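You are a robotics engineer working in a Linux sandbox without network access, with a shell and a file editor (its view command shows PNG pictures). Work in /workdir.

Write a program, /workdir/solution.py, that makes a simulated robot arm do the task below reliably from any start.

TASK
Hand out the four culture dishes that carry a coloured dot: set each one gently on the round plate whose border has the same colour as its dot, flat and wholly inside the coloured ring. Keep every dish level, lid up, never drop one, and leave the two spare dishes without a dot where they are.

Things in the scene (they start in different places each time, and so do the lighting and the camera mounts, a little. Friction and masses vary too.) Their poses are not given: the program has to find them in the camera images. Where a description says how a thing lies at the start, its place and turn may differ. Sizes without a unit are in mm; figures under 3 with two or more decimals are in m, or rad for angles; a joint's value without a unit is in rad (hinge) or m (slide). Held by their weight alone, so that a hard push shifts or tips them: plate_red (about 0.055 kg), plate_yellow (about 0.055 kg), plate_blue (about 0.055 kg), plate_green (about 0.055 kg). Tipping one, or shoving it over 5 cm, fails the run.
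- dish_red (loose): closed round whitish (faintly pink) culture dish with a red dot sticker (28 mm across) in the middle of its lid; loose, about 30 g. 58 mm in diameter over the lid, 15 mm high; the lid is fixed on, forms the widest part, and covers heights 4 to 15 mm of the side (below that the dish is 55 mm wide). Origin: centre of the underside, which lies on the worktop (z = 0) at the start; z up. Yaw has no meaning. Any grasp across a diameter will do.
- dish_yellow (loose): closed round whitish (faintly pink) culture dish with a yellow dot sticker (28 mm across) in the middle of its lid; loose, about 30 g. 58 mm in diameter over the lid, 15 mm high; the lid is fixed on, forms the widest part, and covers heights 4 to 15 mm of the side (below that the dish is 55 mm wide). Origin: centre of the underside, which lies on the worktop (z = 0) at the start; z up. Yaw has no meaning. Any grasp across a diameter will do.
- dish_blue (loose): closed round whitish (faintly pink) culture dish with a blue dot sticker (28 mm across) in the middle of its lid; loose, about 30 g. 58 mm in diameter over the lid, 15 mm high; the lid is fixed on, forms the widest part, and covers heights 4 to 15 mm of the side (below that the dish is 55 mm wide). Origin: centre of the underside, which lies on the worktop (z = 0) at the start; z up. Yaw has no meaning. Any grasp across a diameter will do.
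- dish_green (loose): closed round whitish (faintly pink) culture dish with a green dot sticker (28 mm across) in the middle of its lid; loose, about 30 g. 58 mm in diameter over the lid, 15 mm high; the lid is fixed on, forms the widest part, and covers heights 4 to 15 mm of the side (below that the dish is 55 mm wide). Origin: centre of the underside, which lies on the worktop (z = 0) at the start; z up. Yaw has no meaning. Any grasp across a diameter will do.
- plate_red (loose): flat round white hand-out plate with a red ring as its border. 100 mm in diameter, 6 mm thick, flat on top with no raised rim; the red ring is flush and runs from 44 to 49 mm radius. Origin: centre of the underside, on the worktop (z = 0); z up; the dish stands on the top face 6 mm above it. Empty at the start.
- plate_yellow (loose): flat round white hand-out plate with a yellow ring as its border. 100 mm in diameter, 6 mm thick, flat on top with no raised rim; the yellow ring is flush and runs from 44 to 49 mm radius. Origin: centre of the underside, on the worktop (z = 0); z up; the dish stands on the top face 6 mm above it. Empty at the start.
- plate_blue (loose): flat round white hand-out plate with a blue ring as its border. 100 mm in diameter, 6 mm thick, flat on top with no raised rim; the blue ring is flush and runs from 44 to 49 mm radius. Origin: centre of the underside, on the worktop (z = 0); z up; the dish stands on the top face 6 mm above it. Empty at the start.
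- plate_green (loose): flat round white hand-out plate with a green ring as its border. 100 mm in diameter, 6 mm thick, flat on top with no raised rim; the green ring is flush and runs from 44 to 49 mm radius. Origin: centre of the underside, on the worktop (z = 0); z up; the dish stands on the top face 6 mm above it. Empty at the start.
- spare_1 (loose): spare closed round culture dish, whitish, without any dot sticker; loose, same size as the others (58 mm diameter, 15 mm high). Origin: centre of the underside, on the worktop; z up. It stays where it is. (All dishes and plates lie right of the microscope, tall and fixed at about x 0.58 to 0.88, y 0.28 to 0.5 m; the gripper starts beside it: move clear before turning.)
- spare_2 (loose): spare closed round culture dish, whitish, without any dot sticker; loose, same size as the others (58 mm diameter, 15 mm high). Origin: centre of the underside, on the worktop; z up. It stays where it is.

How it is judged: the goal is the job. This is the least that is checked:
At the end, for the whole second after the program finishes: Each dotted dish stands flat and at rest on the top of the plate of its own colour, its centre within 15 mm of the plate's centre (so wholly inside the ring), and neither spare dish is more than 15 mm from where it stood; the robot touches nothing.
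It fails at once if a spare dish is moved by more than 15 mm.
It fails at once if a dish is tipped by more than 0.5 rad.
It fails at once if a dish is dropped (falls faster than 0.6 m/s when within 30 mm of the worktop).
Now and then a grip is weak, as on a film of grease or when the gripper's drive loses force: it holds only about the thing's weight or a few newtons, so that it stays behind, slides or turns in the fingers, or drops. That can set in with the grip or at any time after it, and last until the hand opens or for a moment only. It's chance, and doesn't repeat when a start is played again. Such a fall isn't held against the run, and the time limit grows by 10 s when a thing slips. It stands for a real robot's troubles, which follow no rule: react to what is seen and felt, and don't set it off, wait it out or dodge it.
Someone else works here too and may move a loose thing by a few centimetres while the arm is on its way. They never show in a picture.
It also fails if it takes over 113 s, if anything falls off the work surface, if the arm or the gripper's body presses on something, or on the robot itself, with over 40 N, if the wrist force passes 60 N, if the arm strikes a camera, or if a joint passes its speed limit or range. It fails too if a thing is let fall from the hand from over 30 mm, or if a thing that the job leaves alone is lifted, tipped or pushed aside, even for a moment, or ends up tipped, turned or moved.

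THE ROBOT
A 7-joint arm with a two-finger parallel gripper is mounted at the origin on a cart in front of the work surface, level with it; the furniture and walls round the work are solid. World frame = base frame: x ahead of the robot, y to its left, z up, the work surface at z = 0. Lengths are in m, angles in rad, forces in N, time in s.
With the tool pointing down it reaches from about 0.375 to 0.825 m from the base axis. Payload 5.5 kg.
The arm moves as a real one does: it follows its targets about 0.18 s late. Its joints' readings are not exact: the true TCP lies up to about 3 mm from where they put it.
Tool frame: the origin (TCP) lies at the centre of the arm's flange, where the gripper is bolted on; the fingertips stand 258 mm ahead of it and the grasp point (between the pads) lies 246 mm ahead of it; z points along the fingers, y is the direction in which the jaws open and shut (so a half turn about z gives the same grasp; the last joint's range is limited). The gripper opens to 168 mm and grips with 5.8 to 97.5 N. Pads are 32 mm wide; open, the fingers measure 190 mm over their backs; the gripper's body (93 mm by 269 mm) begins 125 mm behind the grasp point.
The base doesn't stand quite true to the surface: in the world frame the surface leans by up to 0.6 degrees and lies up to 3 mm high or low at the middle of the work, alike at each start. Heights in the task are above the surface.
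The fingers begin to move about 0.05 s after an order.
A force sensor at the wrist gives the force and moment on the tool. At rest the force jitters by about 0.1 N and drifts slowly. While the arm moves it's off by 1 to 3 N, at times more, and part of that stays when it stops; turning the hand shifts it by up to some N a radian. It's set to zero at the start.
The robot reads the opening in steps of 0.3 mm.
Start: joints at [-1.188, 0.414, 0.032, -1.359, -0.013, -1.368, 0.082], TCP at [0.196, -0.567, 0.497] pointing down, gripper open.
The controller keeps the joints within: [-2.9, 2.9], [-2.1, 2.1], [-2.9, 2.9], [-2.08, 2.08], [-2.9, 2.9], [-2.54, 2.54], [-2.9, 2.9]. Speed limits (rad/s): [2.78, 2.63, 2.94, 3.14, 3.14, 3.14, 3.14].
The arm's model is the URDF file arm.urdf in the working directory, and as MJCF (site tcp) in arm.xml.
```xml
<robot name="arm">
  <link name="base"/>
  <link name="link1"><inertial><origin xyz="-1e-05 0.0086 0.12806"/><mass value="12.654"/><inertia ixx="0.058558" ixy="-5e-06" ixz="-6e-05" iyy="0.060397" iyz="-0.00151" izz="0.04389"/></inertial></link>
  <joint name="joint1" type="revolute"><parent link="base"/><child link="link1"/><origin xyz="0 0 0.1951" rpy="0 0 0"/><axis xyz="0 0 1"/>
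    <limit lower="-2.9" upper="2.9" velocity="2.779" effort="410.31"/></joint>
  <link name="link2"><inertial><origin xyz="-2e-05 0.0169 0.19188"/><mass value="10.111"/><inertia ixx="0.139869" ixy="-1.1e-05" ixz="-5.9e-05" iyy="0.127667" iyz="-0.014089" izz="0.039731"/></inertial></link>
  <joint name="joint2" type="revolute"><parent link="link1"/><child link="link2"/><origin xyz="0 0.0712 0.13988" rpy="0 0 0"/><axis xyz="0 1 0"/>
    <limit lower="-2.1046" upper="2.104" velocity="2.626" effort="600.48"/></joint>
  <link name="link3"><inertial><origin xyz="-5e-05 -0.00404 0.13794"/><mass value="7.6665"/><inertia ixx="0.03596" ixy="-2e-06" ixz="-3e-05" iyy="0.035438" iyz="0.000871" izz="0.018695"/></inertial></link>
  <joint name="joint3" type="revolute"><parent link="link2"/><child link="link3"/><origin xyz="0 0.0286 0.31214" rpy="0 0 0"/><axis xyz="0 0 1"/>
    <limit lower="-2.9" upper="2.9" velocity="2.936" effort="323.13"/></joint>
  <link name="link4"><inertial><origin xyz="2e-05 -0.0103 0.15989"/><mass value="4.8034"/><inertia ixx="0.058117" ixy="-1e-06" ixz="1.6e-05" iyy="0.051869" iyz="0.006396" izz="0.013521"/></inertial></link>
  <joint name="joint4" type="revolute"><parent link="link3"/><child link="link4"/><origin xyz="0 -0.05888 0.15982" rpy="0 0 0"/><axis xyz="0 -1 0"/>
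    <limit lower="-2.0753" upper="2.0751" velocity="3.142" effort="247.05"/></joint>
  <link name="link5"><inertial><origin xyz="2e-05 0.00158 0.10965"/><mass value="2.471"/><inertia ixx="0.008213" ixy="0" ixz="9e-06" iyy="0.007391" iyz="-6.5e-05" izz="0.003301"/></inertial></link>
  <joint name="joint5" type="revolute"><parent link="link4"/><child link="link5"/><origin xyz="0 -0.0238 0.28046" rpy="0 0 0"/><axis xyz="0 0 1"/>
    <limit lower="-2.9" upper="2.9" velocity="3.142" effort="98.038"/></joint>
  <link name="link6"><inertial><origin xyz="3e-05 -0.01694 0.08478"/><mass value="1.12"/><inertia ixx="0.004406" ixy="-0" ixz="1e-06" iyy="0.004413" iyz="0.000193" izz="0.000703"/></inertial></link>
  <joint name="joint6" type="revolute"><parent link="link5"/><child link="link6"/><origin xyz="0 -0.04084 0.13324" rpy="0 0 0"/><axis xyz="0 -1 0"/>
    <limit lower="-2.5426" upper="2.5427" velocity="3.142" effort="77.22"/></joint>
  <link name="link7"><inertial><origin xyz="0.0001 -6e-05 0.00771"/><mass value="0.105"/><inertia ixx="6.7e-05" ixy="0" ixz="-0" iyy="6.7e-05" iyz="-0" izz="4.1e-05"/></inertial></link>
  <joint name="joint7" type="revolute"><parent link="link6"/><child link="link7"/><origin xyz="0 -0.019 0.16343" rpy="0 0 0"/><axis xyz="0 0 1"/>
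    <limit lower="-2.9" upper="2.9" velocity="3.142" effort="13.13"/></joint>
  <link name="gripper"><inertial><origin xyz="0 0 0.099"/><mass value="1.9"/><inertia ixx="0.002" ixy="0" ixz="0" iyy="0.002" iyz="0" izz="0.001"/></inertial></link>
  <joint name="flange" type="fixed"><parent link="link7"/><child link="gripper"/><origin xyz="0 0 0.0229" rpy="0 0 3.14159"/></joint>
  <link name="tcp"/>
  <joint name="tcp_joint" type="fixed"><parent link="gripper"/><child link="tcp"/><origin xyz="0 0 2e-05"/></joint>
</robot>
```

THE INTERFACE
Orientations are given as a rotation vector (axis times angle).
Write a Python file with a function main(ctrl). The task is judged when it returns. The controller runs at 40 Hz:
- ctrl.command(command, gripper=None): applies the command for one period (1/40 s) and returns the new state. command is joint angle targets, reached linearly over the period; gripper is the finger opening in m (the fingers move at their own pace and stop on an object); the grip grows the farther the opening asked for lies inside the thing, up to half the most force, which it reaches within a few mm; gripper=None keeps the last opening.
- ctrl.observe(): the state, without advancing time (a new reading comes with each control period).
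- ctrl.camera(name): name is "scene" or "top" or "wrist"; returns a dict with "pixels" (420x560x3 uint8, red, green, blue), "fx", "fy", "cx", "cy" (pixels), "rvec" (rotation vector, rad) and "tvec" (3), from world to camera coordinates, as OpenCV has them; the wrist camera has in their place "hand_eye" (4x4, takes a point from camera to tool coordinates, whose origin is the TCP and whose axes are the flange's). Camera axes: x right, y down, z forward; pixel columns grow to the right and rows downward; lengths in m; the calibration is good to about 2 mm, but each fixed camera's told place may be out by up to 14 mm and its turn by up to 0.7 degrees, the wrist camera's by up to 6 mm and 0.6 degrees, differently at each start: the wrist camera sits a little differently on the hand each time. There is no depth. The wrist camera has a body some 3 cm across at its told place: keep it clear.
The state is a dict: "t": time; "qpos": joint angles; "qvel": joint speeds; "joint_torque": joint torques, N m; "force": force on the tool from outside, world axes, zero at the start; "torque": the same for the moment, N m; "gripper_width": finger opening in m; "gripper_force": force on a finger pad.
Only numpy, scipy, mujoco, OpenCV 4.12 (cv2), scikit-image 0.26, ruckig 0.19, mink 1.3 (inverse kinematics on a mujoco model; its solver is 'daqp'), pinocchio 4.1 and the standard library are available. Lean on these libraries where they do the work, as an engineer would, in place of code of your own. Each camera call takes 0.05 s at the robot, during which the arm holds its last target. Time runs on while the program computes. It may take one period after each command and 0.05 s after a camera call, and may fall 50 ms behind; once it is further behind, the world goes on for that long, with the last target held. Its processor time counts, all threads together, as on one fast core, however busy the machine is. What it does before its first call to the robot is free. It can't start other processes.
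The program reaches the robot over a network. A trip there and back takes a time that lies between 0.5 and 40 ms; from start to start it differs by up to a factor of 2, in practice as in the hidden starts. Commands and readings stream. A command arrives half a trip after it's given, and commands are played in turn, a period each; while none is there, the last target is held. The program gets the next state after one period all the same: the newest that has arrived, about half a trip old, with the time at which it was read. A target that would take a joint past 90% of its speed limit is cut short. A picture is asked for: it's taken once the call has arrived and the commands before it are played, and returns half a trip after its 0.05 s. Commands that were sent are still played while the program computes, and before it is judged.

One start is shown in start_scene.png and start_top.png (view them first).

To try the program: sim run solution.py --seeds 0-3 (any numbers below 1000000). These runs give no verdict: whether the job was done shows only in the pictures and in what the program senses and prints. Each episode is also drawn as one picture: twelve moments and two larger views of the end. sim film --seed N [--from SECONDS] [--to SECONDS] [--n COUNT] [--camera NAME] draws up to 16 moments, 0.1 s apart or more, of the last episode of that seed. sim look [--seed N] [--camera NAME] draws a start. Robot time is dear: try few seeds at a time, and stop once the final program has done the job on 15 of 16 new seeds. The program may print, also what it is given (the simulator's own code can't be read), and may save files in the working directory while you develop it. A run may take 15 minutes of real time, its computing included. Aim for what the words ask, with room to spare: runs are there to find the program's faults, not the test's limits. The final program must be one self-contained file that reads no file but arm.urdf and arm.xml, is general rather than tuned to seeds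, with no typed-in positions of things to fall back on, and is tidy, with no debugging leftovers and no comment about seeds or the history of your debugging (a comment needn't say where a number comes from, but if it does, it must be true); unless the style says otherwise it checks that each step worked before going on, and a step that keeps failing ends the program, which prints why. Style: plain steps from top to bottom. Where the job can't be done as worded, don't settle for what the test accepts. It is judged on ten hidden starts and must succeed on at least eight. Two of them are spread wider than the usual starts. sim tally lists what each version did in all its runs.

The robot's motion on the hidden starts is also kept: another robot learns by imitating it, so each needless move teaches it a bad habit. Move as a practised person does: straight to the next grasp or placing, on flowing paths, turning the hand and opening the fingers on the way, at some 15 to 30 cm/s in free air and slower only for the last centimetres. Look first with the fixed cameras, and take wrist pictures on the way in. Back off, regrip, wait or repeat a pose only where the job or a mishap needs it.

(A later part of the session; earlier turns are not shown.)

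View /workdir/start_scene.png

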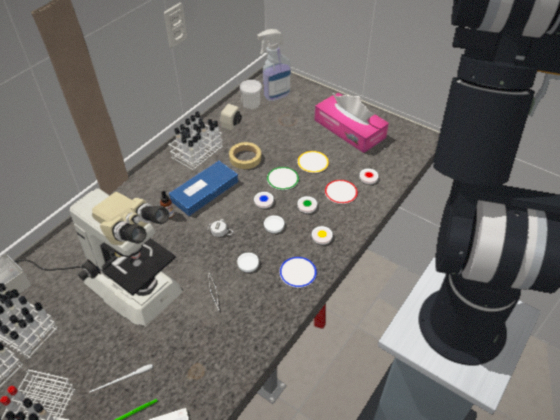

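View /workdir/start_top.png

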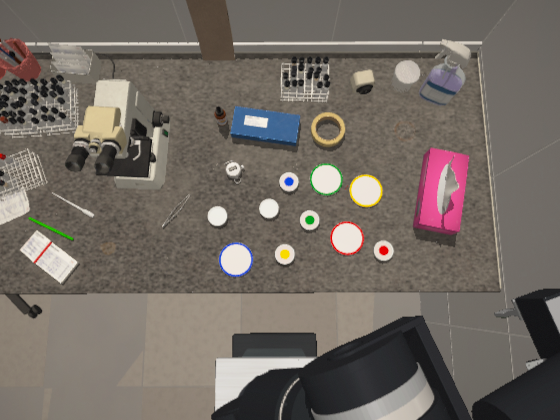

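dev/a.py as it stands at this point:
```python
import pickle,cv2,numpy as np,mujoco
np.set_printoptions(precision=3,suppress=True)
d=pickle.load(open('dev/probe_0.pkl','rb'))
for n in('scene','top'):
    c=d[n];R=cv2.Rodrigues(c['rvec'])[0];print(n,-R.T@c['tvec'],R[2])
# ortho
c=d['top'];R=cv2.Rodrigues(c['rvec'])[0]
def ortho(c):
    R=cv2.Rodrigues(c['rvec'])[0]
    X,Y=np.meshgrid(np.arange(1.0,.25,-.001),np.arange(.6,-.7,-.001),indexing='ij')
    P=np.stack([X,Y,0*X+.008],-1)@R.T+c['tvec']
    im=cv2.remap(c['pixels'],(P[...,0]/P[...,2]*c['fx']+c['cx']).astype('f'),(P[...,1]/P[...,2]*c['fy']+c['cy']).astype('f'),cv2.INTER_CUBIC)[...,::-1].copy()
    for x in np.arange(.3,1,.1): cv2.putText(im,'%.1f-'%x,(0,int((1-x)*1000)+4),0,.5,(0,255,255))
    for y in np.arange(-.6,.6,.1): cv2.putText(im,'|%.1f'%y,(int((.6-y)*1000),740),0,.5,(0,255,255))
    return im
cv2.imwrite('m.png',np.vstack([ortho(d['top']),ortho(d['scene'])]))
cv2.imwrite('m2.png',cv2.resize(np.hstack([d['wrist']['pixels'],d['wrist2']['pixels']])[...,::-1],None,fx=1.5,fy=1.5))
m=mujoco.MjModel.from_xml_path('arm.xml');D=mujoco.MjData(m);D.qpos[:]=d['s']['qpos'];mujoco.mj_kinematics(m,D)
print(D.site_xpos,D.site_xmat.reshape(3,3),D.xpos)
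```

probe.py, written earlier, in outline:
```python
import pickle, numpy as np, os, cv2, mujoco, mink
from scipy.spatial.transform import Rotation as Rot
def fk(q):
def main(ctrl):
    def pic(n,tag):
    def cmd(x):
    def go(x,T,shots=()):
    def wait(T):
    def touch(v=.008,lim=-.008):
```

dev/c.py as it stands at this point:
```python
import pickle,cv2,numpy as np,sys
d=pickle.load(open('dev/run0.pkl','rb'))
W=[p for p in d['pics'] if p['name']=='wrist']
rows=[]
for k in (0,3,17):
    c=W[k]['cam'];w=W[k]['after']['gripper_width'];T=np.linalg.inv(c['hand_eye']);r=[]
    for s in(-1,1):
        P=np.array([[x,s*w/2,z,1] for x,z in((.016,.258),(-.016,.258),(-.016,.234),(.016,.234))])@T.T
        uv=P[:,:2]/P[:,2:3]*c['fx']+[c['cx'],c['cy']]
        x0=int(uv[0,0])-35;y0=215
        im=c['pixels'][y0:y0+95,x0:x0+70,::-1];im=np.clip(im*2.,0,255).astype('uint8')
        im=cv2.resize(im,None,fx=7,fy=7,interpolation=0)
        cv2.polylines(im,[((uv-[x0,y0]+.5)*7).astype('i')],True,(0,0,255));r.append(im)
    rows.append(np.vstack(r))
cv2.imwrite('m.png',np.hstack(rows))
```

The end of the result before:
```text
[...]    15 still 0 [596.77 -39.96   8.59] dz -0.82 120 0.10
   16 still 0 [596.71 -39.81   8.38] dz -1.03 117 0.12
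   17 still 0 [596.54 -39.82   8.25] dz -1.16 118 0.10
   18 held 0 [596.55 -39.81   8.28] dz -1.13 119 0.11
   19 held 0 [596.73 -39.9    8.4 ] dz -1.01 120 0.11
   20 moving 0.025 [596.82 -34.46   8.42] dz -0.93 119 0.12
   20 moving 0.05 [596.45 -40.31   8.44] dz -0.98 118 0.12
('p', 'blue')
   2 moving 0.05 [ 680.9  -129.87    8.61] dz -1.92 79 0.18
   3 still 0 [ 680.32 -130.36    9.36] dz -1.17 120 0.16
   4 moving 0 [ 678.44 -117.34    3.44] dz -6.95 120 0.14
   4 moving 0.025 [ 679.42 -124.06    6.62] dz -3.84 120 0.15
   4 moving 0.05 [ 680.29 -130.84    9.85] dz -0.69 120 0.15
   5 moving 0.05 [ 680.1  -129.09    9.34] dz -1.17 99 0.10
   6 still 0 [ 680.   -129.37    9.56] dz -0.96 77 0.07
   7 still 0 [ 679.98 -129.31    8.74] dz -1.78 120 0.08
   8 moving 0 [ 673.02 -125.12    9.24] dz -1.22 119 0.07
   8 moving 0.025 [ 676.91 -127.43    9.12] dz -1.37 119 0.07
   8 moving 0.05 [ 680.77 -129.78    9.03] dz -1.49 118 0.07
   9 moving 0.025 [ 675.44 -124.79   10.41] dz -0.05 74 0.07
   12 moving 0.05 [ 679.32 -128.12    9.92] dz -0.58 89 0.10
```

```bash
cd /workdir; cat > solution.py <<'E'
"""Set each dotted culture dish on the plate with the ring of the same colour.

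The fixed cameras give the layout. The wrist camera, calibrated against the
finger pads, corrects it on the way to each grasp and placing, and measures the
worktop's height from the size of the rings. Dishes are held lightly, so that
they yield in the fingers when they meet the plate.

Units are m, rad, N and s. The hand's position is that of its fingertips, and
its yaw is the heading of the tool's x axis.
"""
import itertools

import cv2
import mink
import mujoco
import numpy as np
import ruckig
from scipy.interpolate import CubicHermiteSpline
from scipy.optimize import least_squares
from scipy.spatial.transform import Rotation

# Things
HUES = {"red": 0, "yellow": 25, "green": 66, "blue": 113}    # OpenCV's 0 to 180 scale
TINTS = {"red": (2, -1, -1), "yellow": (1, 0.5, -1.5),       # RGB weights, blind to grey
         "green": (-1, 1.5, -0.5), "blue": (-1.2, -0.5, 1.7)}
RADIUS = {"dish": 0.029, "spare": 0.029, "plate": 0.050}
HEIGHT = {"dish": 0.015, "spare": 0.015, "plate": 0.006}
DOT_RADIUS, RING_RADIUS, RING_WIDTH = 0.014, 0.0465, 0.005
MICROSCOPE = ((0.58, 0.88), (0.28, 0.50))
SEARCH_AREA = ((0.30, 0.90), (-0.60, 0.45))
CELL = 0.002                    # pixel size of a picture laid flat on the worktop

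# Robot
PERIOD = 0.025
TIP = 0.258                     # flange to fingertips
PAD = ((-0.0145, 0.0145), (0.0, 0.0025), (0.213, 0.257))     # green pad: x, y from the jaw, z
BODY = (0.047, 0.135)           # half sizes of the gripper's body
PICTURE_AGE = 0.047             # of a picture, at the reading that follows it
OPEN, LIGHT_GRIP, FIRM_GRIP = 0.082, 0.0578, 0.052

# Motion; heights are those of the fingertips
SPEED, CLIMB_SPEED, LANDING_SPEED = 0.26, 0.16, 0.06
CRUISE_HEIGHT = 0.060           # above the worktop
HOVER_HEIGHT = 0.024            # above the grasp or placing
GRASP_HEIGHT = 0.005            # above the dish's underside
CENTRED = 0.009                 # a dish this near its plate's centre is done
MAX_TRIES = 5

cv2.setNumThreads(1)


class Mishap(Exception):
    """A step did not work; it may be tried again."""


def distance(a, b):
    return float(np.linalg.norm(np.subtract(a, b)))


# ---------------------------------------------------------------- pictures

class View:
    """A picture and the pose of the camera that took it."""

    def __init__(self, shot, rotation, centre):
        self.pixels, self.rotation, self.centre = shot["pixels"], rotation, centre
        self.lens = np.array([[shot["fx"], 0, shot["cx"]], [0, shot["fy"], shot["cy"]], [0, 0, 1]])

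    def homography(self, origin, step):
        """From a level grid with this origin and step to pixels."""
        axes = np.column_stack([(step, 0, 0), (0, step, 0), origin - self.centre])
        return self.lens @ self.rotation.T @ axes

    def flatten(self, z):
        """The search area at height z, with columns along x and rows along y."""
        (x0, x1), (y0, y1) = SEARCH_AREA
        size = round((x1 - x0) / CELL), round((y1 - y0) / CELL)
        return cv2.warpPerspective(self.pixels, self.homography(np.array([x0, y0, z]), CELL), size,
                                   flags=cv2.INTER_LINEAR | cv2.WARP_INVERSE_MAP)

    def sample(self, points, z):
        """Colours at a 2-D array of xy points at height z."""
        uv = cv2.perspectiveTransform(points, self.homography(np.array([0, 0, z]), 1.0))
        return cv2.remap(self.pixels, uv.astype(np.float32), None, cv2.INTER_LINEAR)

    def slide(self, point, z):
        """The xy at which the line of sight through a point reaches height z."""
        ray = point - self.centre
        return (self.centre + ray * (z - self.centre[2]) / ray[2])[:2]


def cell_position(row, column):
    return np.stack([SEARCH_AREA[0][0] + column * CELL, SEARCH_AREA[1][0] + row * CELL], axis=-1)


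def annulus(inner, outer):
    """An averaging kernel for flattened pictures."""
    radius = np.hypot(*np.mgrid[-29:30, -29:30]) * CELL
    inside = (radius >= inner) & (radius <= outer)
    return (inside / inside.sum()).astype(np.float32)


DOT_KERNEL = annulus(0, 0.011) - annulus(0.019, 0.026)
RING_KERNEL = annulus(0.044, 0.049) - annulus(0.034, 0.040) - annulus(0.053, 0.058)
SPARE_KERNEL = annulus(0, 0.026) - annulus(0.034, 0.039)


def peaks(image, kernel, threshold, count):
    """Positions of the best matches of a kernel in a flattened picture."""
    score = cv2.filter2D(image, -1, kernel, borderType=cv2.BORDER_CONSTANT)
    for _ in range(count):
        _, best, _, (column, row) = cv2.minMaxLoc(score)
        if best < threshold:
            return
        yield cell_position(row, column)
        cv2.circle(score, (column, row), round(0.04 / CELL), 0, -1)


def white_mask(flat):
    """Pixels nearer to the white of the dishes than to the worktop's grey."""
    grey = np.minimum(np.minimum(flat[..., 0], flat[..., 1]), flat[..., 2])
    seen = grey[::3, ::3][grey[::3, ::3] > 25]
    if seen.size == 0:
        return np.zeros(grey.shape, bool)
    worktop, white = np.percentile(seen, (45, 99.3))
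    return grey > max((worktop + white) / 2, 1.3 * worktop)


def fit_mark(view, kind, colour, xy, z):
    """Fit a circle to a dish's dot or a plate's ring near xy, taken to lie at height z.

    Returns its centre, its size relative to the true one and the share of it
    in sight, or None if there is no such mark.
    """
    nominal = DOT_RADIUS if kind == "dish" else RING_RADIUS
    step = 0.0004
    radii = nominal + np.arange(-0.009, 0.0091, step)
    angles = np.linspace(0, 2 * np.pi, 72, endpoint=False)
    spokes = np.column_stack([np.cos(angles), np.sin(angles)])
    blur = distance(view.centre, (*xy, z)) / view.lens[0, 0]
    radius = nominal
    for _ in range(3):
        tint = view.sample(xy + spokes[:, None] * radii[:, None], z) @ np.float32(TINTS[colour])
        tint -= tint[:, -4:].mean(axis=1, keepdims=True)
        peak = tint.max(axis=1)
        coloured = np.clip((tint / np.maximum(peak, 1)[:, None] - 0.2) / 0.6, 0, 1)
        width = coloured.sum(axis=1) * step
        if kind == "dish":
            edge, good = radii[0] - step / 2 + width, coloured[:, 0] > 0.5
        else:
            edge = coloured @ radii * step / np.maximum(width, step)
            good = np.abs(width - RING_WIDTH) < 0.001 + blur
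        good &= peak > 45
        if good.mean() < 0.25:
            return None
        points = (xy + spokes * edge[:, None])[good]
        free = float(good.mean() > 0.6)     # a short arc can't tell the radius
        for scale in (0.004, 0.001, 0.0005):
            reach = np.linalg.norm(points - xy, axis=1)
            error = reach - radius
            slopes = np.column_stack([(points - xy) / reach[:, None], np.full(len(reach), free)])
            weight = 1 / np.sqrt(1 + (error / scale) ** 2)
            change = np.linalg.lstsq(slopes * weight[:, None], error * weight, rcond=None)[0]
            xy, radius = xy + change[:2], radius + change[2]
    share = np.sum(np.abs(np.linalg.norm(points - xy, axis=1) - radius) < 0.0004 + blur / 2) / len(spokes)
    least_share, size_error = (0.6, 0.2) if kind == "dish" else (0.25, 0.06)
    if share < least_share or abs(radius / nominal - 1) > size_error:
        return None
    return np.append(xy, z), radius / nominal, share


def find_things(view, worktop):
    """The dots and rings in a view, by (kind, colour), and the spare dishes."""
    z = worktop + 0.011
    flat = view.flatten(z)
    hue, saturation, value = cv2.split(cv2.cvtColor(flat, cv2.COLOR_RGB2HSV))
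    vivid = np.clip((saturation.astype(np.float32) - 60) / 70, 0, 1) * (value > 35)
    white = white_mask(flat).astype(np.float32)
    marks = {}
    for colour, centre_hue in HUES.items():
        like = np.abs((np.arange(256) - centre_hue + 90) % 180 - 90) <= 13
        image = vivid * like[hue]
        for kind, kernel, threshold in (("plate", RING_KERNEL, 0.15), ("dish", DOT_KERNEL, 0.55)):
            for xy in peaks(image, kernel, threshold, 3):
                if kind == "dish" and not on_white(white, xy):
                    continue
                top = worktop + HEIGHT[kind]
                fit = fit_mark(view, kind, colour, view.slide(np.append(xy, z), top), top)
                if fit:
                    marks[kind, colour] = fit
                    break
    return marks, [np.append(xy, z) for xy in peaks(white, SPARE_KERNEL, 0.85, 2)]


def on_white(white, xy):
    """Whether a dot at xy has a white lid round it."""
    centre = (xy - cell_position(0, 0)) / CELL
    lid = annulus(0.018, 0.026)
    return np.sum(cv2.getRectSubPix(white, lid.shape, tuple(centre)) * lid) > 0.5


def find_clutter(view, things):
    """Outline points of whatever else stands on the worktop: all of it, and the bulky part."""
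    flat = view.flatten(0.0)
    _, saturation, value = cv2.split(cv2.cvtColor(cv2.blur(flat, (3, 3)), cv2.COLOR_RGB2HSV))
    mask = (white_mask(flat) | ((saturation > 110) & (value > 50))).astype(np.uint8)
    for (kind, _), xy in things.items():
        centre = np.round((xy - cell_position(0, 0)) / CELL).astype(int)
        cv2.circle(mask, centre.tolist(), round((RADIUS[kind] + 0.012) / CELL), 0, -1)
    front = min(xy[0] for xy in things.values()) - 0.03     # nearer than this, the floor shows
    mask[:, :max(0, round((front - SEARCH_AREA[0][0]) / CELL))] = 0
    mask = cv2.morphologyEx(mask, cv2.MORPH_OPEN, np.ones((2, 2), np.uint8))
    outlines, _ = cv2.findContours(mask, cv2.RETR_EXTERNAL, cv2.CHAIN_APPROX_NONE)
    everything, bulky = [np.empty((0, 2))], [np.empty((0, 2))]
    for outline in outlines:
        everything.append(cell_position(outline[::3, 0, 1], outline[::3, 0, 0]))
        if cv2.contourArea(cv2.convexHull(outline)) * CELL ** 2 > 0.1 ** 2:
            bulky.append(everything[-1])
    return np.vstack(everything), np.vstack(bulky)


def calibrate_wrist_camera(shot, opening):
    """Correct the told hand-eye pose so that the pads' outlines match the picture."""
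    told = np.array(shot["hand_eye"])
    pads = [np.array([(x, side * (opening / 2 + y), z) for x, y, z in itertools.product(*PAD)])
            for side in (-1, 1)]

    def corrected(change):
        pose = told.copy()
        pose[:3, 3] += change[:3] * 0.004
        pose[:3, :3] = told[:3, :3] @ Rotation.from_rotvec(change[3:] * 0.008).as_matrix()
        return pose

    def project(points, pose):
        local = (points - pose[:3, 3]) @ pose[:3, :3]
        return local[:, :2] / local[:, 2:] * (shot["fx"], shot["fy"]) + (shot["cx"], shot["cy"])

    red, green, blue = cv2.split(shot["pixels"].astype(np.float32))
    greenness = (green - (red + blue) / 2) / (green + 5)
    mask = cv2.medianBlur(((greenness > 0.09) & (greenness < 0.4) & (green > red)).astype(np.uint8), 3)
    _, labels, stats, centres = cv2.connectedComponentsWithStats(mask)
    outlines = []
    for pad in pads:
        miss = np.linalg.norm(centres - project(pad, told).mean(axis=0), axis=1)
        miss[stats[:, cv2.CC_STAT_AREA] < 200] = miss[0] = np.inf
        if miss.min() > 30:
            raise Mishap("the wrist camera does not show both finger pads")
        blob = labels == miss.argmin()
        outlines.append(np.vstack([np.argwhere(blob[:, 1:] != blob[:, :-1]) + (0, 0.5),
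                                   np.argwhere(blob[1:] != blob[:-1]) + (0.5, 0)])[:, ::-1])

    def misfit(change):
        pose, errors = corrected(change), [change]
        for pad, outline in zip(pads, outlines):
            corners = project(pad, pose)
            hull = corners[cv2.convexHull(corners.astype(np.float32), returnPoints=False)[:, 0]]
            normals = (np.roll(hull, -1, axis=0) - hull)[:, ::-1] * (1, -1)
            normals /= np.linalg.norm(normals, axis=1, keepdims=True)
            errors.append((outline @ normals.T - np.sum(hull * normals, axis=1)).max(axis=1))
        return np.concatenate(errors)

    rough = least_squares(misfit, np.zeros(6), ftol=1e-2)
    fit = least_squares(misfit, rough.x, loss="soft_l1", f_scale=0.5, ftol=1e-3)
    if np.median(np.abs(fit.fun)) > 1.0:
        raise Mishap("the finger pads in the wrist picture do not match their shape")
    return corrected(fit.x)


# ---------------------------------------------------------------- the arm

class Profile:
    """A jerk-limited motion whose goal may be changed on the way."""

    def __init__(self, position, acceleration, jerk):
        self.planner = ruckig.Ruckig(len(position))
        self.plan = ruckig.Trajectory(len(position))
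        self.request = ruckig.InputParameter(len(position))
        self.request.synchronization = ruckig.Synchronization.Phase
        self.request.max_acceleration, self.request.max_jerk = acceleration, jerk
        self.request.current_position = list(position)
        self.aim(position, [1.0] * len(position))

    def aim(self, goal, speed):
        self.goal, self.clock = np.array(goal), 0.0
        self.request.target_position, self.request.max_velocity = list(goal), speed
        self.planner.calculate(self.request, self.plan)

    def advance(self, time):
        self.clock = min(self.clock + time, self.plan.duration)
        (self.request.current_position, self.request.current_velocity,
         self.request.current_acceleration) = self.plan.at_time(self.clock)

    @property
    def position(self):
        return np.array(self.request.current_position)

    @property
    def time_left(self):
        return self.plan.duration - self.clock


class Arm:
    """Moves the downward-pointing hand, across and up or down at the same time."""

    def __init__(self, ctrl, model):
        self.ctrl, self.model, self.data = ctrl, model, mujoco.MjData(model)
        self.read(ctrl.observe())
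        self.joints = mink.Configuration(model, np.array(self.state["qpos"]))
        self.hand_task = mink.FrameTask("tcp", "site", position_cost=1.0, orientation_cost=1.0)
        self.elbow_task = mink.PostureTask(model, cost=[0, 0, 0.01, 0, 0, 0, 0])
        self.elbow_task.set_target(np.array(self.state["qpos"]))
        self.limits = [mink.ConfigurationLimit(model, min_distance_from_limits=0.02)]
        yaw = np.arctan2(self.axes[1, 0], self.axes[0, 0])
        self.across = Profile([*self.tip[:2], yaw], [0.7, 0.7, 4.0], [4.0, 4.0, 25.0])
        self.upright = Profile([self.tip[2]], [0.7], [6.0])
        self.opening = self.state["gripper_width"]
        self.picture_time = 0.075
        self.hand_eye = None
        self.holding = False
        self.last_felt = None       # where the hand was when it last felt the dish

    def flange(self, qpos):
        self.data.qpos[:] = qpos
        mujoco.mj_kinematics(self.model, self.data)
        site = self.data.site("tcp")
        return site.xpos.copy(), site.xmat.reshape(3, 3).copy()

    def read(self, state):
        self.state = state
        origin, self.axes = self.flange(state["qpos"])
        self.tip = origin + TIP * self.axes[:, 2]

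    def aim_across(self, xy, yaw):
        way = np.abs(xy - self.across.position[:2]) + 1e-9
        speed = SPEED * way.max() / np.linalg.norm(way)
        self.across.aim([*xy, yaw], [speed, speed, 1.2])

    def aim_height(self, z, speed=CLIMB_SPEED):
        self.upright.aim([z], [speed])

    def advance(self, time):
        self.across.advance(time)
        self.upright.advance(time)

    def step(self):
        """Play one period of the motion."""
        self.advance(PERIOD)
        x, y, yaw = self.across.position
        down = mink.SO3.from_z_radians(yaw) @ mink.SO3.from_x_radians(np.pi)
        place = np.array([x, y, self.upright.position[0] + TIP])
        self.hand_task.set_target(mink.SE3.from_rotation_and_translation(down, place))
        for _ in range(2):
            velocity = mink.solve_ik(self.joints, [self.hand_task, self.elbow_task], PERIOD, "daqp",
                                     damping=1e-4, limits=self.limits)
            self.joints.integrate_inplace(velocity, PERIOD)
        self.read(self.ctrl.command(self.joints.q, self.opening))
        if self.holding:
            self.mind_grip()

    def run_until(self, done, timeout=6.0):
        """Keep moving until done() is true; False if the time ran out first."""
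        deadline = self.state["t"] + timeout
        while not done():
            if self.state["t"] > deadline:
                return False
            self.step()
        return True

    def mind_grip(self):
        """Squeeze if the grip goes slack; if the jaws then meet nothing, the dish is gone."""
        force = self.state["gripper_force"]
        if self.state["gripper_width"] < 2 * RADIUS["dish"] - 0.003:
            self.holding = False
            raise Mishap("it slipped out of the fingers")
        if force < 3.0:
            self.opening = FIRM_GRIP
        else:
            self.last_felt = self.tip[:2]
            if force > 25.0:
                self.opening = LIGHT_GRIP

    def fixed_view(self, name):
        shot = self.ctrl.camera(name)
        self.read(self.ctrl.observe())
        rotation = Rotation.from_rotvec(np.ravel(shot["rvec"])).as_matrix().T
        return View(shot, rotation, -rotation @ np.ravel(shot["tvec"]))

    def wrist_view(self):
        """A wrist picture on the move, and the flange's pose at that moment.

        The target that is held during the picture lies midway along the stretch
        that is skipped, so that the arm keeps its pace.
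        """
        self.advance(self.picture_time / 2)
        self.step()
        before = self.state
        shot = self.ctrl.camera("wrist")
        self.read(self.ctrl.observe())
        after = self.state
        self.advance(self.picture_time / 2)
        self.picture_time = min(after["t"] - before["t"], 0.1)
        path = CubicHermiteSpline([before["t"], after["t"]], [before["qpos"], after["qpos"]],
                                  [before["qvel"], after["qvel"]])
        origin, axes = self.flange(path(after["t"] - PICTURE_AGE))
        view = View(shot, axes @ self.hand_eye[:3, :3], origin + axes @ self.hand_eye[:3, 3])
        return view, origin + TIP * axes[:, 2], axes


# ---------------------------------------------------------------- the bench

def gap_to_box(points, centre, yaws, half_sizes):
    """Distance from points to a rectangle at each yaw, negative inside: (yaws, points)."""
    dx, dy = (points - centre).T
    cos, sin = np.cos(yaws)[:, None], np.sin(yaws)[:, None]
    x = np.abs(cos * dx + sin * dy) - half_sizes[0]
    y = np.abs(cos * dy - sin * dx) - half_sizes[1]
    return np.hypot(np.maximum(x, 0), np.maximum(y, 0)) + np.minimum(np.maximum(x, y), 0)


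class Bench:
    """Where things are, and how high the worktop lies."""

    def __init__(self):
        self.things = {}                # (kind, colour or number): xy
        self.seen_close = set()         # things that the wrist camera has measured
        self.fallen = set()             # dishes that may lie on top of another dish
        self.clutter = self.bulky = np.empty((0, 2))
        # Linear least squares for the worktop's height and two slopes, along
        # with the wrist camera's two tilts and its error of scale.
        self.information = np.diag(1 / np.array([0.004, 0.008, 0.008, 0.005, 0.005, 0.01]) ** 2)
        self.evidence = np.zeros(6)
        self.plane = np.zeros(3)

    @staticmethod
    def plane_terms(xy):
        return np.array([1.0, *(xy - np.mean(SEARCH_AREA, axis=1))])

    def worktop(self, xy):
        return float(self.plane @ self.plane_terms(xy))

    def add_height(self, ring_centre, in_hand_frame):
        terms = np.concatenate([self.plane_terms(ring_centre[:2]), in_hand_frame])
        weight = 1 / (0.0007 + 0.006 * abs(in_hand_frame[2])) ** 2
        self.information += weight * np.outer(terms, terms)
        self.evidence += weight * terms * (ring_centre[2] - HEIGHT["plate"])
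        self.plane = np.linalg.solve(self.information, self.evidence)[:3]

    def underside(self, thing, xy):
        """Height of a thing's underside at xy; a dish may lie or lean on something."""
        rest = 0.0
        if thing[0] == "dish":
            for other, place in self.things.items():
                if other == thing or (other[0] != "plate" and thing not in self.fallen):
                    continue
                overhang = distance(xy, place) - RADIUS[other[0]]
                if overhang < RADIUS["dish"] - 0.004:
                    lean = RADIUS["dish"] / (RADIUS["dish"] + max(overhang, 0))
                    base = self.underside(other, place) - self.worktop(place) if other not in self.fallen else 0
                    rest = max(rest, (base + HEIGHT[other[0]]) * lean)
        return self.worktop(xy) + rest

    def locate(self, view, marks, spares, shift=(0.0, 0.0)):
        """Positions of the things found in a view."""
        points = {thing: fit[0] for thing, fit in marks.items()}
        known = {thing: xy for thing, xy in self.things.items() if thing[0] == "spare"}
        for number, point in enumerate(spares):
            nearest = min(known, key=lambda thing: distance(known[thing], point[:2]), default=None)
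            if not self.things:
                points["spare", number] = point
            elif nearest and distance(known[nearest], point[:2]) < 0.07:
                points[nearest] = point
        found = {}
        for thing, point in points.items():
            xy = point[:2] + shift
            for _ in range(2):
                z = point[2] if thing[0] == "spare" else self.underside(thing, xy) + HEIGHT[thing[0]]
                xy = view.slide(point, z) + shift
            found[thing] = xy
        return found

    def offset_to(self, found, among):
        """How far the known things lie, as a whole, from where a view puts them."""
        offsets = [self.things[thing] - found[thing] for thing in found if thing in among]
        return np.median(offsets, axis=0) if offsets else np.zeros(2)

    def shift_far_things(self, shift):
        for thing in self.things.keys() - self.seen_close:
            self.things[thing] = self.things[thing] + shift
        self.clutter, self.bulky = self.clutter + shift, self.bulky + shift

    def update_from_fixed(self, view):
        """Take in new and moved things from a fixed camera; returns that camera's offset."""
        marks, spares = find_things(view, self.plane[0])
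        shift = self.offset_to(self.locate(view, marks, spares), self.things)
        for thing, xy in self.locate(view, marks, spares, shift).items():
            if thing not in self.things or distance(xy, self.things[thing]) > 0.008:
                self.things[thing] = xy
        return shift

    def update_from_wrist(self, view, tip, axes, held=None):
        """Take in a wrist picture; returns the things seen."""
        marks, spares = find_things(view, self.worktop(tip[:2]))
        marks.pop(held, None)
        for (kind, _), (point, size, share) in marks.items():
            if kind == "plate" and share > 0.7:
                centre = view.centre + (point - view.centre) / size
                self.add_height(centre, (centre - tip) @ axes)
        found = self.locate(view, marks, spares)
        if len(self.seen_close) < 3:
            self.shift_far_things(-self.offset_to(found, self.things.keys() - self.seen_close))
        self.things.update(found)
        self.seen_close.update(found)
        return found

    def miss(self, colour):
        return distance(self.things["dish", colour], self.things["plate", colour])

    def next_colour(self, start):
        """The first dish of the shortest round through those left to do, or None."""
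        left = [colour for colour in HUES if self.miss(colour) > CENTRED]

        def empty_travel(order):
            stops = [start] + [self.things["plate", colour] for colour in order]
            return sum(distance(stop, self.things["dish", colour]) for stop, colour in zip(stops, order))

        fallen = [colour for colour in left if ("dish", colour) in self.fallen]
        return min(itertools.permutations(fallen or left), key=empty_travel)[0] if left else None

    def best_yaw(self, target, start, start_yaw, preferred):
        """The yaw nearest the preferred one that leaves room round the fingers and the body."""
        xy = self.things[target]
        yaws = preferred + np.radians(np.arange(-180, 181, 5))
        yaws = yaws[np.abs(yaws - np.arctan2(xy[1], xy[0])) < 2.4]

        def crowding(gaps, wanted):
            return np.maximum(1 - gaps.min(axis=1, initial=1.0) / wanted, 0) ** 2

        def in_the_way(thing):
            if thing == ("dish", target[1]):
                return False
            return thing[0] != "plate" or distance(self.things[thing], xy) > RADIUS["plate"]

        others = [thing for thing in self.things if in_the_way(thing)]
        points = np.vstack([[self.things[thing] for thing in others], self.clutter])
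        radii = np.append([RADIUS[kind] for kind, _ in others], np.zeros(len(self.clutter)))
        cost = np.abs(yaws - preferred)
        cost += 12 * crowding(gap_to_box(points, xy, yaws, (0.016, OPEN / 2 + 0.014)) - radii, 0.018)
        cost += 4 * crowding(gap_to_box(self.bulky, xy, yaws, BODY), 0.03)
        microscope = np.array(list(itertools.product(*(np.linspace(*side, 12) for side in MICROSCOPE))))
        for part in (0.25, 0.5, 0.75, 1.0):
            gaps = gap_to_box(microscope, start + part * (xy - start), start_yaw + part * (yaws - start_yaw), BODY)
            cost += 20 * crowding(gaps, 0.04)
        return yaws[cost.argmin()]

    def passes_bulky(self, start, end):
        """Whether the fingers pass close to bulky clutter on the way, its last stretch aside."""
        way = end - start
        length = np.linalg.norm(way)
        if length < 0.06:
            return False
        gaps = gap_to_box(self.bulky, start + way * (length - 0.06) / length / 2,
                          np.arctan2(way[1:], way[:1]), ((length - 0.06) / 2, 0.0))
        return gaps.min(initial=1.0) < 0.07


# ---------------------------------------------------------------- the steps

def survey(arm, bench):
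    """Find everything with the fixed cameras and calibrate the wrist camera."""
    top = arm.fixed_view("top")
    bench.update_from_fixed(top)
    if bench.things:
        bench.clutter, bench.bulky = find_clutter(top, bench.things)
    bench.shift_far_things(-bench.update_from_fixed(arm.fixed_view("scene")) / 2)
    missing = [f"{colour} {kind}" for kind in ("dish", "plate") for colour in HUES
               if (kind, colour) not in bench.things]
    if missing:
        raise Mishap("the fixed cameras do not show the " + ", ".join(missing))
    arm.hand_eye = calibrate_wrist_camera(arm.ctrl.camera("wrist"), arm.state["gripper_width"])


def leave_start(arm, bench, dish):
    """Head for the first dish: get clear before turning, and past bulky things before sinking."""
    start, goal = arm.tip[:2], bench.things[dish]
    arm.opening = OPEN
    arm.aim_across(goal, arm.across.goal[2])
    arm.run_until(lambda: distance(arm.across.position[:2], start) > 0.15)
    yaw = arm.across.goal[2]
    arm.aim_across(goal, bench.best_yaw(dish, arm.across.position[:2], yaw, yaw))
    arm.run_until(lambda: not bench.passes_bulky(arm.across.position[:2], goal))


def fly_to(arm, bench, target, tip_height=GRASP_HEIGHT):
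    """Arc over to just above a dish or plate, correcting the aim with wrist pictures.

    tip_height is that of the fingertips above the underside of the dish.
    Returns the height at which the fingertips should come to rest.
    """
    held = ("dish", target[1]) if arm.holding else None
    in_hand = np.zeros(2)       # the held dish's centre, along the tool's x and y

    def rest_height():
        xy = bench.things[target]
        return bench.underside(target, xy) + tip_height + (HEIGHT["plate"] if held else 0.0)

    def aim():
        """Aim at the target as now known; returns how far that moves the fingers' goal."""
        old, now = arm.across.goal, arm.across.position
        yaw = bench.best_yaw(target, now[:2], now[2], old[2])
        cos, sin = np.cos(yaw), np.sin(yaw)
        arm.aim_across(bench.things[target] - np.array([[cos, sin], [sin, -cos]]) @ in_hand, yaw)
        return np.linalg.norm((arm.across.goal - old) * (1, 1, OPEN / 2))

    def look():
        view, tip, axes = arm.wrist_view()
        if held:
            dot = fit_mark(view, "dish", target[1], tip[:2] + axes[:2, :2] @ in_hand,
                           tip[2] - tip_height + HEIGHT["dish"])
            if dot:
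                in_hand[:] = ((dot[0] - tip) @ axes)[:2]
        return target in bench.update_from_wrist(view, tip, axes, held)

    # Rise clear of the dishes, then set off.
    worktop = bench.worktop(arm.tip[:2])
    arm.aim_height(max(worktop + CRUISE_HEIGHT, rest_height() + HOVER_HEIGHT + 0.015))
    arm.run_until(lambda: arm.upright.position[0] > worktop + 0.028)
    aim()

    # On a long way, take a first picture in time to bend the path.
    if arm.across.time_left > 0.9:
        arm.run_until(lambda: arm.across.time_left < 0.6)
        look()
        aim()

    # Sink while slowing down, and go on only once a picture bears out the aim.
    arm.run_until(lambda: arm.across.time_left < 0.4)
    arm.aim_height(rest_height() + HOVER_HEIGHT)
    for _ in range(4):
        arm.run_until(lambda: arm.across.time_left < 0.1 and arm.upright.time_left < 0.25)
        seen = look()
        if aim() < 0.004 and seen:
            return rest_height()
        arm.aim_height(rest_height() + HOVER_HEIGHT)
    raise Mishap(f"the wrist camera does not show the {target[0]} where it should be")


def pick(arm, bench, colour):
    """Grasp a dish; returns the height of the fingertips above its underside."""
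    dish = ("dish", colour)
    arm.opening = OPEN
    z = fly_to(arm, bench, dish)
    if not arm.run_until(lambda: arm.state["gripper_width"] > OPEN - 0.004, 1.0):
        raise Mishap("the fingers do not open")

    arm.aim_height(z, LANDING_SPEED)
    unloaded = arm.state["force"][2]

    def blocked():
        return arm.state["force"][2] - unloaded > 7.0

    if not arm.run_until(lambda: blocked() or arm.tip[2] < z + 0.004, 2.0) or blocked():
        raise Mishap("the fingers met something on the way down")

    arm.opening = LIGHT_GRIP
    arm.run_until(lambda: blocked() or (arm.state["gripper_force"] > 5.0
                                        and arm.state["gripper_width"] < LIGHT_GRIP + 0.001), 0.7)
    if blocked() or abs(arm.state["gripper_width"] - 2 * RADIUS["dish"]) > 0.002:
        raise Mishap("the fingers did not close on the dish")
    arm.holding, arm.last_felt = True, arm.tip[:2]
    return arm.tip[2] - (z - GRASP_HEIGHT)


def place(arm, bench, colour, tip_height):
    """Carry the held dish to its plate, set it down, let go and check where it stands."""
    z = fly_to(arm, bench, ("plate", colour), tip_height)

    # Sink to where the dish should meet the plate, then feel for it.
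    arm.aim_height(z - 0.0005, LANDING_SPEED)
    arm.run_until(lambda: arm.tip[2] < z + 0.012, 2.0)
    unloaded = arm.state["force"][2]

    def landed():
        load = arm.state["force"][2] - unloaded
        return load > 20.0 or (load > 2.5 and arm.tip[2] < z + 0.002)

    arm.run_until(lambda: landed() or arm.tip[2] < z + 0.0005, 1.5)
    if not landed():
        arm.aim_height(z - 0.0025, 0.008)
        arm.run_until(lambda: landed() or arm.tip[2] < z - 0.002, 0.8)
    if not landed() and arm.tip[2] > z + 0.002:
        raise Mishap("the hand did not get down to the plate")
    arm.aim_height(arm.tip[2])

    arm.holding, arm.opening = False, OPEN
    bench.things["dish", colour] = arm.tip[:2]
    bench.fallen.discard(("dish", colour))
    if not arm.run_until(lambda: arm.state["gripper_width"] > 2 * RADIUS["dish"] + 0.002, 1.0):
        raise Mishap("the fingers do not open")
    seen = bench.update_from_wrist(*arm.wrist_view())
    if ("dish", colour) not in seen or bench.miss(colour) > CENTRED:
        raise Mishap("it does not stand in the middle of its plate")


def rise(arm, bench, height):
    """Stop any travel and lift the hand to a height above the worktop."""
    now, velocity = arm.across.position, np.array(arm.across.request.current_velocity)
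    arm.aim_across(now[:2] + 0.25 * velocity[:2], now[2] + 0.25 * velocity[2])
    z = bench.worktop(arm.tip[:2]) + height
    arm.aim_height(z)
    arm.run_until(lambda: arm.across.time_left == 0 and arm.tip[2] > z - 0.01)


def look_round(arm, bench):
    """Look for moved things with the fixed cameras."""
    for name in ("top", "scene"):
        bench.update_from_fixed(arm.fixed_view(name))


def find_again(arm, bench, thing):
    """After a mishap, look for a dish or plate: from here, and if need be from higher up."""
    for height in (CRUISE_HEIGHT, 3 * CRUISE_HEIGHT):
        rise(arm, bench, height)
        held = ("dish", thing[1]) if arm.holding else None
        if thing in bench.update_from_wrist(*arm.wrist_view(), held):
            return
    if not arm.holding:
        look_round(arm, bench)


def hand_out(arm, bench):
    """Pick and place until every dish is seen on its plate."""
    tries = dict.fromkeys(HUES, 0)
    colour = bench.next_colour(arm.tip[:2])
    if colour:
        leave_start(arm, bench, ("dish", colour))
    while colour:
        dish = ("dish", colour)
        tries[colour] += 1
        if tries[colour] > MAX_TRIES:
            raise Mishap(f"the {colour} dish is not on its plate after {MAX_TRIES} tries")
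        try:
            if not arm.holding:
                tip_height = pick(arm, bench, colour)
            place(arm, bench, colour, tip_height)
            print(f"{arm.state['t']:.1f} s: {colour} dish set down, "
                  f"{1000 * bench.miss(colour):.1f} mm from its plate's centre")
        except Mishap as mishap:
            print(f"{arm.state['t']:.1f} s: {colour} dish: {mishap}")
            if arm.holding:
                find_again(arm, bench, ("plate", colour))
                continue
            if arm.opening == FIRM_GRIP:
                bench.things[dish] = arm.last_felt
                bench.fallen.add(dish)
            arm.opening = OPEN
            find_again(arm, bench, dish)
        colour = bench.next_colour(arm.tip[:2])
        if not colour:
            rise(arm, bench, CRUISE_HEIGHT)
            look_round(arm, bench)
            colour = bench.next_colour(arm.tip[:2])


def main(ctrl):
    arm = Arm(ctrl, mujoco.MjModel.from_xml_path("arm.xml"))
    bench = Bench()
    try:
        survey(arm, bench)
        hand_out(arm, bench)
    except Mishap as mishap:
        print(f"Stopped: {mishap}")
        return
    print("Done: " + ", ".join(f"{colour} {1000 * bench.miss(colour):.1f} mm" for colour in HUES)
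          + " from the plate's centre")
E
cat > dev/f.py <<'E'
import sys,pickle,time;sys.path.insert(0,'.')
from solution import *
from probe import fk
np.set_printoptions(precision=1,suppress=True,linewidth=170)
d=pickle.load(open('dev/run0.pkl','rb'));b=Bench()
def fixed(c):
    R=Rotation.from_rotvec(c['rvec']).as_matrix().T;return View(c,R,-R@c['tvec'])
sh=lambda f:' '.join(f"{k[0][0]}{str(k[1])[0]}{np.round(v*1e3,1)}" for k,v in sorted(f.items(),key=str))
for p in d['pics']:
    t=time.process_time();c=p['cam']
    if p['name']!='wrist':
        v=fixed(c);s=b.update_from_fixed(v);dt=time.process_time()-t
        if p['name']=='top' and p['tag']=='start': b.clutter,b.bulky=find_clutter(v,b.things);print(len(b.clutter),len(b.bulky))
        print(p['name'],round(dt*1e3),s*1e3,sh(b.locate(v,*find_things(v,0),s)))
    elif p['tag']=='start': H=calibrate_wrist_camera(c,.16758);print('cal',time.process_time()-t)
    else:
        tip,R=fk(p['after']['qpos']-.047*p['after']['qvel'])
        f=b.update_from_wrist(View(c,R@H[:3,:3],tip-.258*R[:,2]+R@H[:3,3]),tip,R,('dish','red') if p['tag']=='held' else None)
        print(p['tag'],round((time.process_time()-t)*1e3),np.array([b.worktop(np.array(x))*1e3-z for x,z in(((.63,-.23),5.55),((.43,-.11),3.8),((.62,.09),2.1))]),sh(f))
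t=time.process_time();print(b.best_yaw(('dish','green'),np.array([.4,-.4]),-1.2,-1.2),time.process_time()-t)
# look pictures with seed-0 calibration
top=d['pics'][0]['cam']
for f in [f'pics/look_{i}.png' for i in range(1,7)]+['start_top.png']:
    v=fixed(dict(top,pixels=cv2.imread(f)[...,::-1].copy()));b=Bench();b.update_from_fixed(v);print(f,len(b.things))
    cl,bu=find_clutter(v,b.things);im=v.flatten(0)[...,::-1].copy()
    for P,col in((cl,(0,255,255)),(bu,(0,0,255)),(np.array(list(b.things.values())),(0,0,0))):
        for q in P: cv2.circle(im,tuple(np.round((q-cell_position(0,0))/CELL).astype(int).tolist()),1,col,-1)
    globals().setdefault('I',[]).append(im)
cv2.imwrite('m.png',np.hstack(I))
# reach
m=mujoco.MjModel.from_xml_path('arm.xml')
E
python dev/f.py
```

View /workdir/m.png

```text
392 219
top 148 [0. 0.] db[427.1  24.9] dg[ 541.9 -301.9] dr[537.6  42.9] dy[ 550.1 -192.9] pb[ 686.5 -133.8] pg[604.1 -43.5] pr[542.5 183.3] py[ 427.2 -257.2] s0[ 700. -248.] s1[436. 218.]
scene 152 [24.  -2.5] db[427.8  23.1] dg[ 542.3 -300.5] dr[537.2  41.9] dy[ 550.1 -192.3] pb[ 684.9 -132.4] pg[603.  -43.6] pr[541.7 181.7] py[ 428.6 -257.2] s0[ 700.  -242.5] s1[436.  215.5]
cal 0.02934704900000007
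moving 143 [-2.9 -1.   0. ] dg[ 538.2 -299.4] dy[ 544.8 -191.7] py[ 423.1 -257.1]
moving 147 [-2.3 -0.3 -0.6] dg[ 539.4 -297.3] dy[ 546.1 -189.1] pb[ 681.6 -128.5] pg[598.  -40.8] py[ 424.8 -255. ] s0[ 698. -242.]
still 151 [-1.7 -0.3 -0.6] dg[ 538.3 -298.1] dy[ 545.3 -189.9] pb[ 680.7 -129.8] pg[597.3 -41.6] py[ 424.  -255.6] s0[ 694. -242.]
moving 149 [-1.4 -0.4 -0.7] dg[ 538.4 -297.9] dy[ 545.3 -189.8] pb[ 680.6 -129.4] pg[597.3 -41.1] py[ 424.2 -255.4] s0[ 696. -242.]
moving 150 [-1.4 -0.8 -1.2] dg[ 538.8 -296.9] dr[529.5  45.1] dy[ 545.4 -188.8] pb[ 680.3 -128. ] pg[596.9 -39.8] py[ 424.9 -254.4]
still 150 [-1.3 -0.6 -0.9] dg[ 537.8 -297.4] dr[529.9  45.1] dy[ 544.8 -189.3] pb[ 680.2 -129.2] pg[597.1 -40.3] py[ 424.1 -254.2]
still 137 [-0.8 -0.4 -0.7] pb[ 680.  -129.2] pg[596.8 -40. ] s0[ 694. -244.]
moving 146 [-0.7 -0.6 -0.9] dg[ 538.5 -296.9] dy[ 545.4 -189.3] pb[ 680.3 -129.4] pg[597.4 -40.6] s0[ 696. -244.]
moving 155 [-0.7 -0.5 -0.9] db[422.5  25.2] dr[532.   44.4] dy[ 546.  -190.2] pb[ 681.6 -130.8] pg[598.9 -41.5] py[ 425.1 -254.4] s0[ 696. -246.]
still 140 [-0.7 -0.5 -0.9] db[419.9  25.7] dy[ 544.7 -189.4] pg[597.  -40.5]
moving 147 [-0.7 -0.5 -0.9] db[419.9  25.6] dy[ 544.7 -189.3] pb[ 679.6 -129.4] pg[597.  -40.5]
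moving 145 [-0.8 -0.4 -0.5] dr[531.1  46.5] dy[ 544.7 -187.7] pb[ 679.9 -128.5] pg[597.3 -39.4] pr[534.4 185.9]
still 144 [-0.8 -0.4 -0.5] dr[529.2  44.9] pb[ 679.7 -127.9] pg[596.9 -39.7] pr[533.4 185.1]
top 149 [-5.3  2.9] db[421.6  28. ] dg[ 535.8 -297.7] dr[532.   45.7] dy[ 544.1 -189.2] pb[ 680.3 -130.5] pg[598.1 -40.5] py[ 421.6 -253.3] s0[ 694.7 -245.1]
scene 156 [20.9 -1.5] db[423.5  26.1] dg[ 536.5 -294.3] dr[533.6  44.8] dy[ 544.8 -187.5] pb[ 679.6 -128.5] pg[598.1 -40.5] pr[538.3 182.9] py[ 423.7 -251.7] s0[ 696.9 -241.5] s1[432.9 216.5]
still 135 [-0.8 -0.4 -0.5] pg[597.  -39.8]
still 148 [-0.8 -0.4 -0.5] dr[529.7  45.5] pb[ 679.3 -128.4] pg[596.7 -40. ] pr[533.2 185. ]
still 151 [-0.8 -0.4 -0.6] dr[529.6  45.4] pb[ 679.3 -128.4] pg[596.7 -40.1] pr[533.2 185. ]
still 143 [-0.8 -0.5 -0.6] dr[529.4  45.5] pg[596.4 -40. ] pr[532.9 185. ]
held 145 [-0.8 -0.5 -0.6] pg[596.6 -39.9] pr[533.  185.1]
held 147 [-0.8 -0.5 -0.6] pb[ 679.4 -128.5] pg[596.8 -40.1] pr[533.2 184.9]
moving 147 [-0.8 -0.5 -0.6] dr[513.   70.2] pb[ 679.1 -128.1] pg[596.4 -39.9] pr[532.9 185.2]
held 143 [-0.8 -0.5 -0.6] pg[596.3 -38.8] pr[532.9 185.4]
held 137 [-0.8 -0.5 -0.6] pr[532.8 185.4]
placed 142 [-0.8 -0.5 -0.6] dr[532.1 183.9] pg[596.4 -38.8] pr[533.  185.3] s1[434. 220.]
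top 151 [-5.5  2.9] db[421.4  27.7] dg[ 535.5 -297.8] dy[ 543.8 -189.3] pb[ 680.  -130.5] pg[598.  -40.5] pr[536.5 186.2] py[ 421.3 -253.3] s0[ 694.5 -245.1]
scene 149 [20.  -0.3] db[423.4  25.9] dg[ 535.6 -293.1] dr[537.2 182.5] dy[ 544.  -186.4] pg[597.  -39.4] pr[537.7 184. ] py[ 422.8 -250.5] s1[432.  217.7]
-1.2 0.0024082179999993514
pics/look_1.png 10
pics/look_2.png 10
pics/look_3.png 10
pics/look_4.png 10
pics/look_5.png 10
pics/look_6.png 10
start_top.png 10
```

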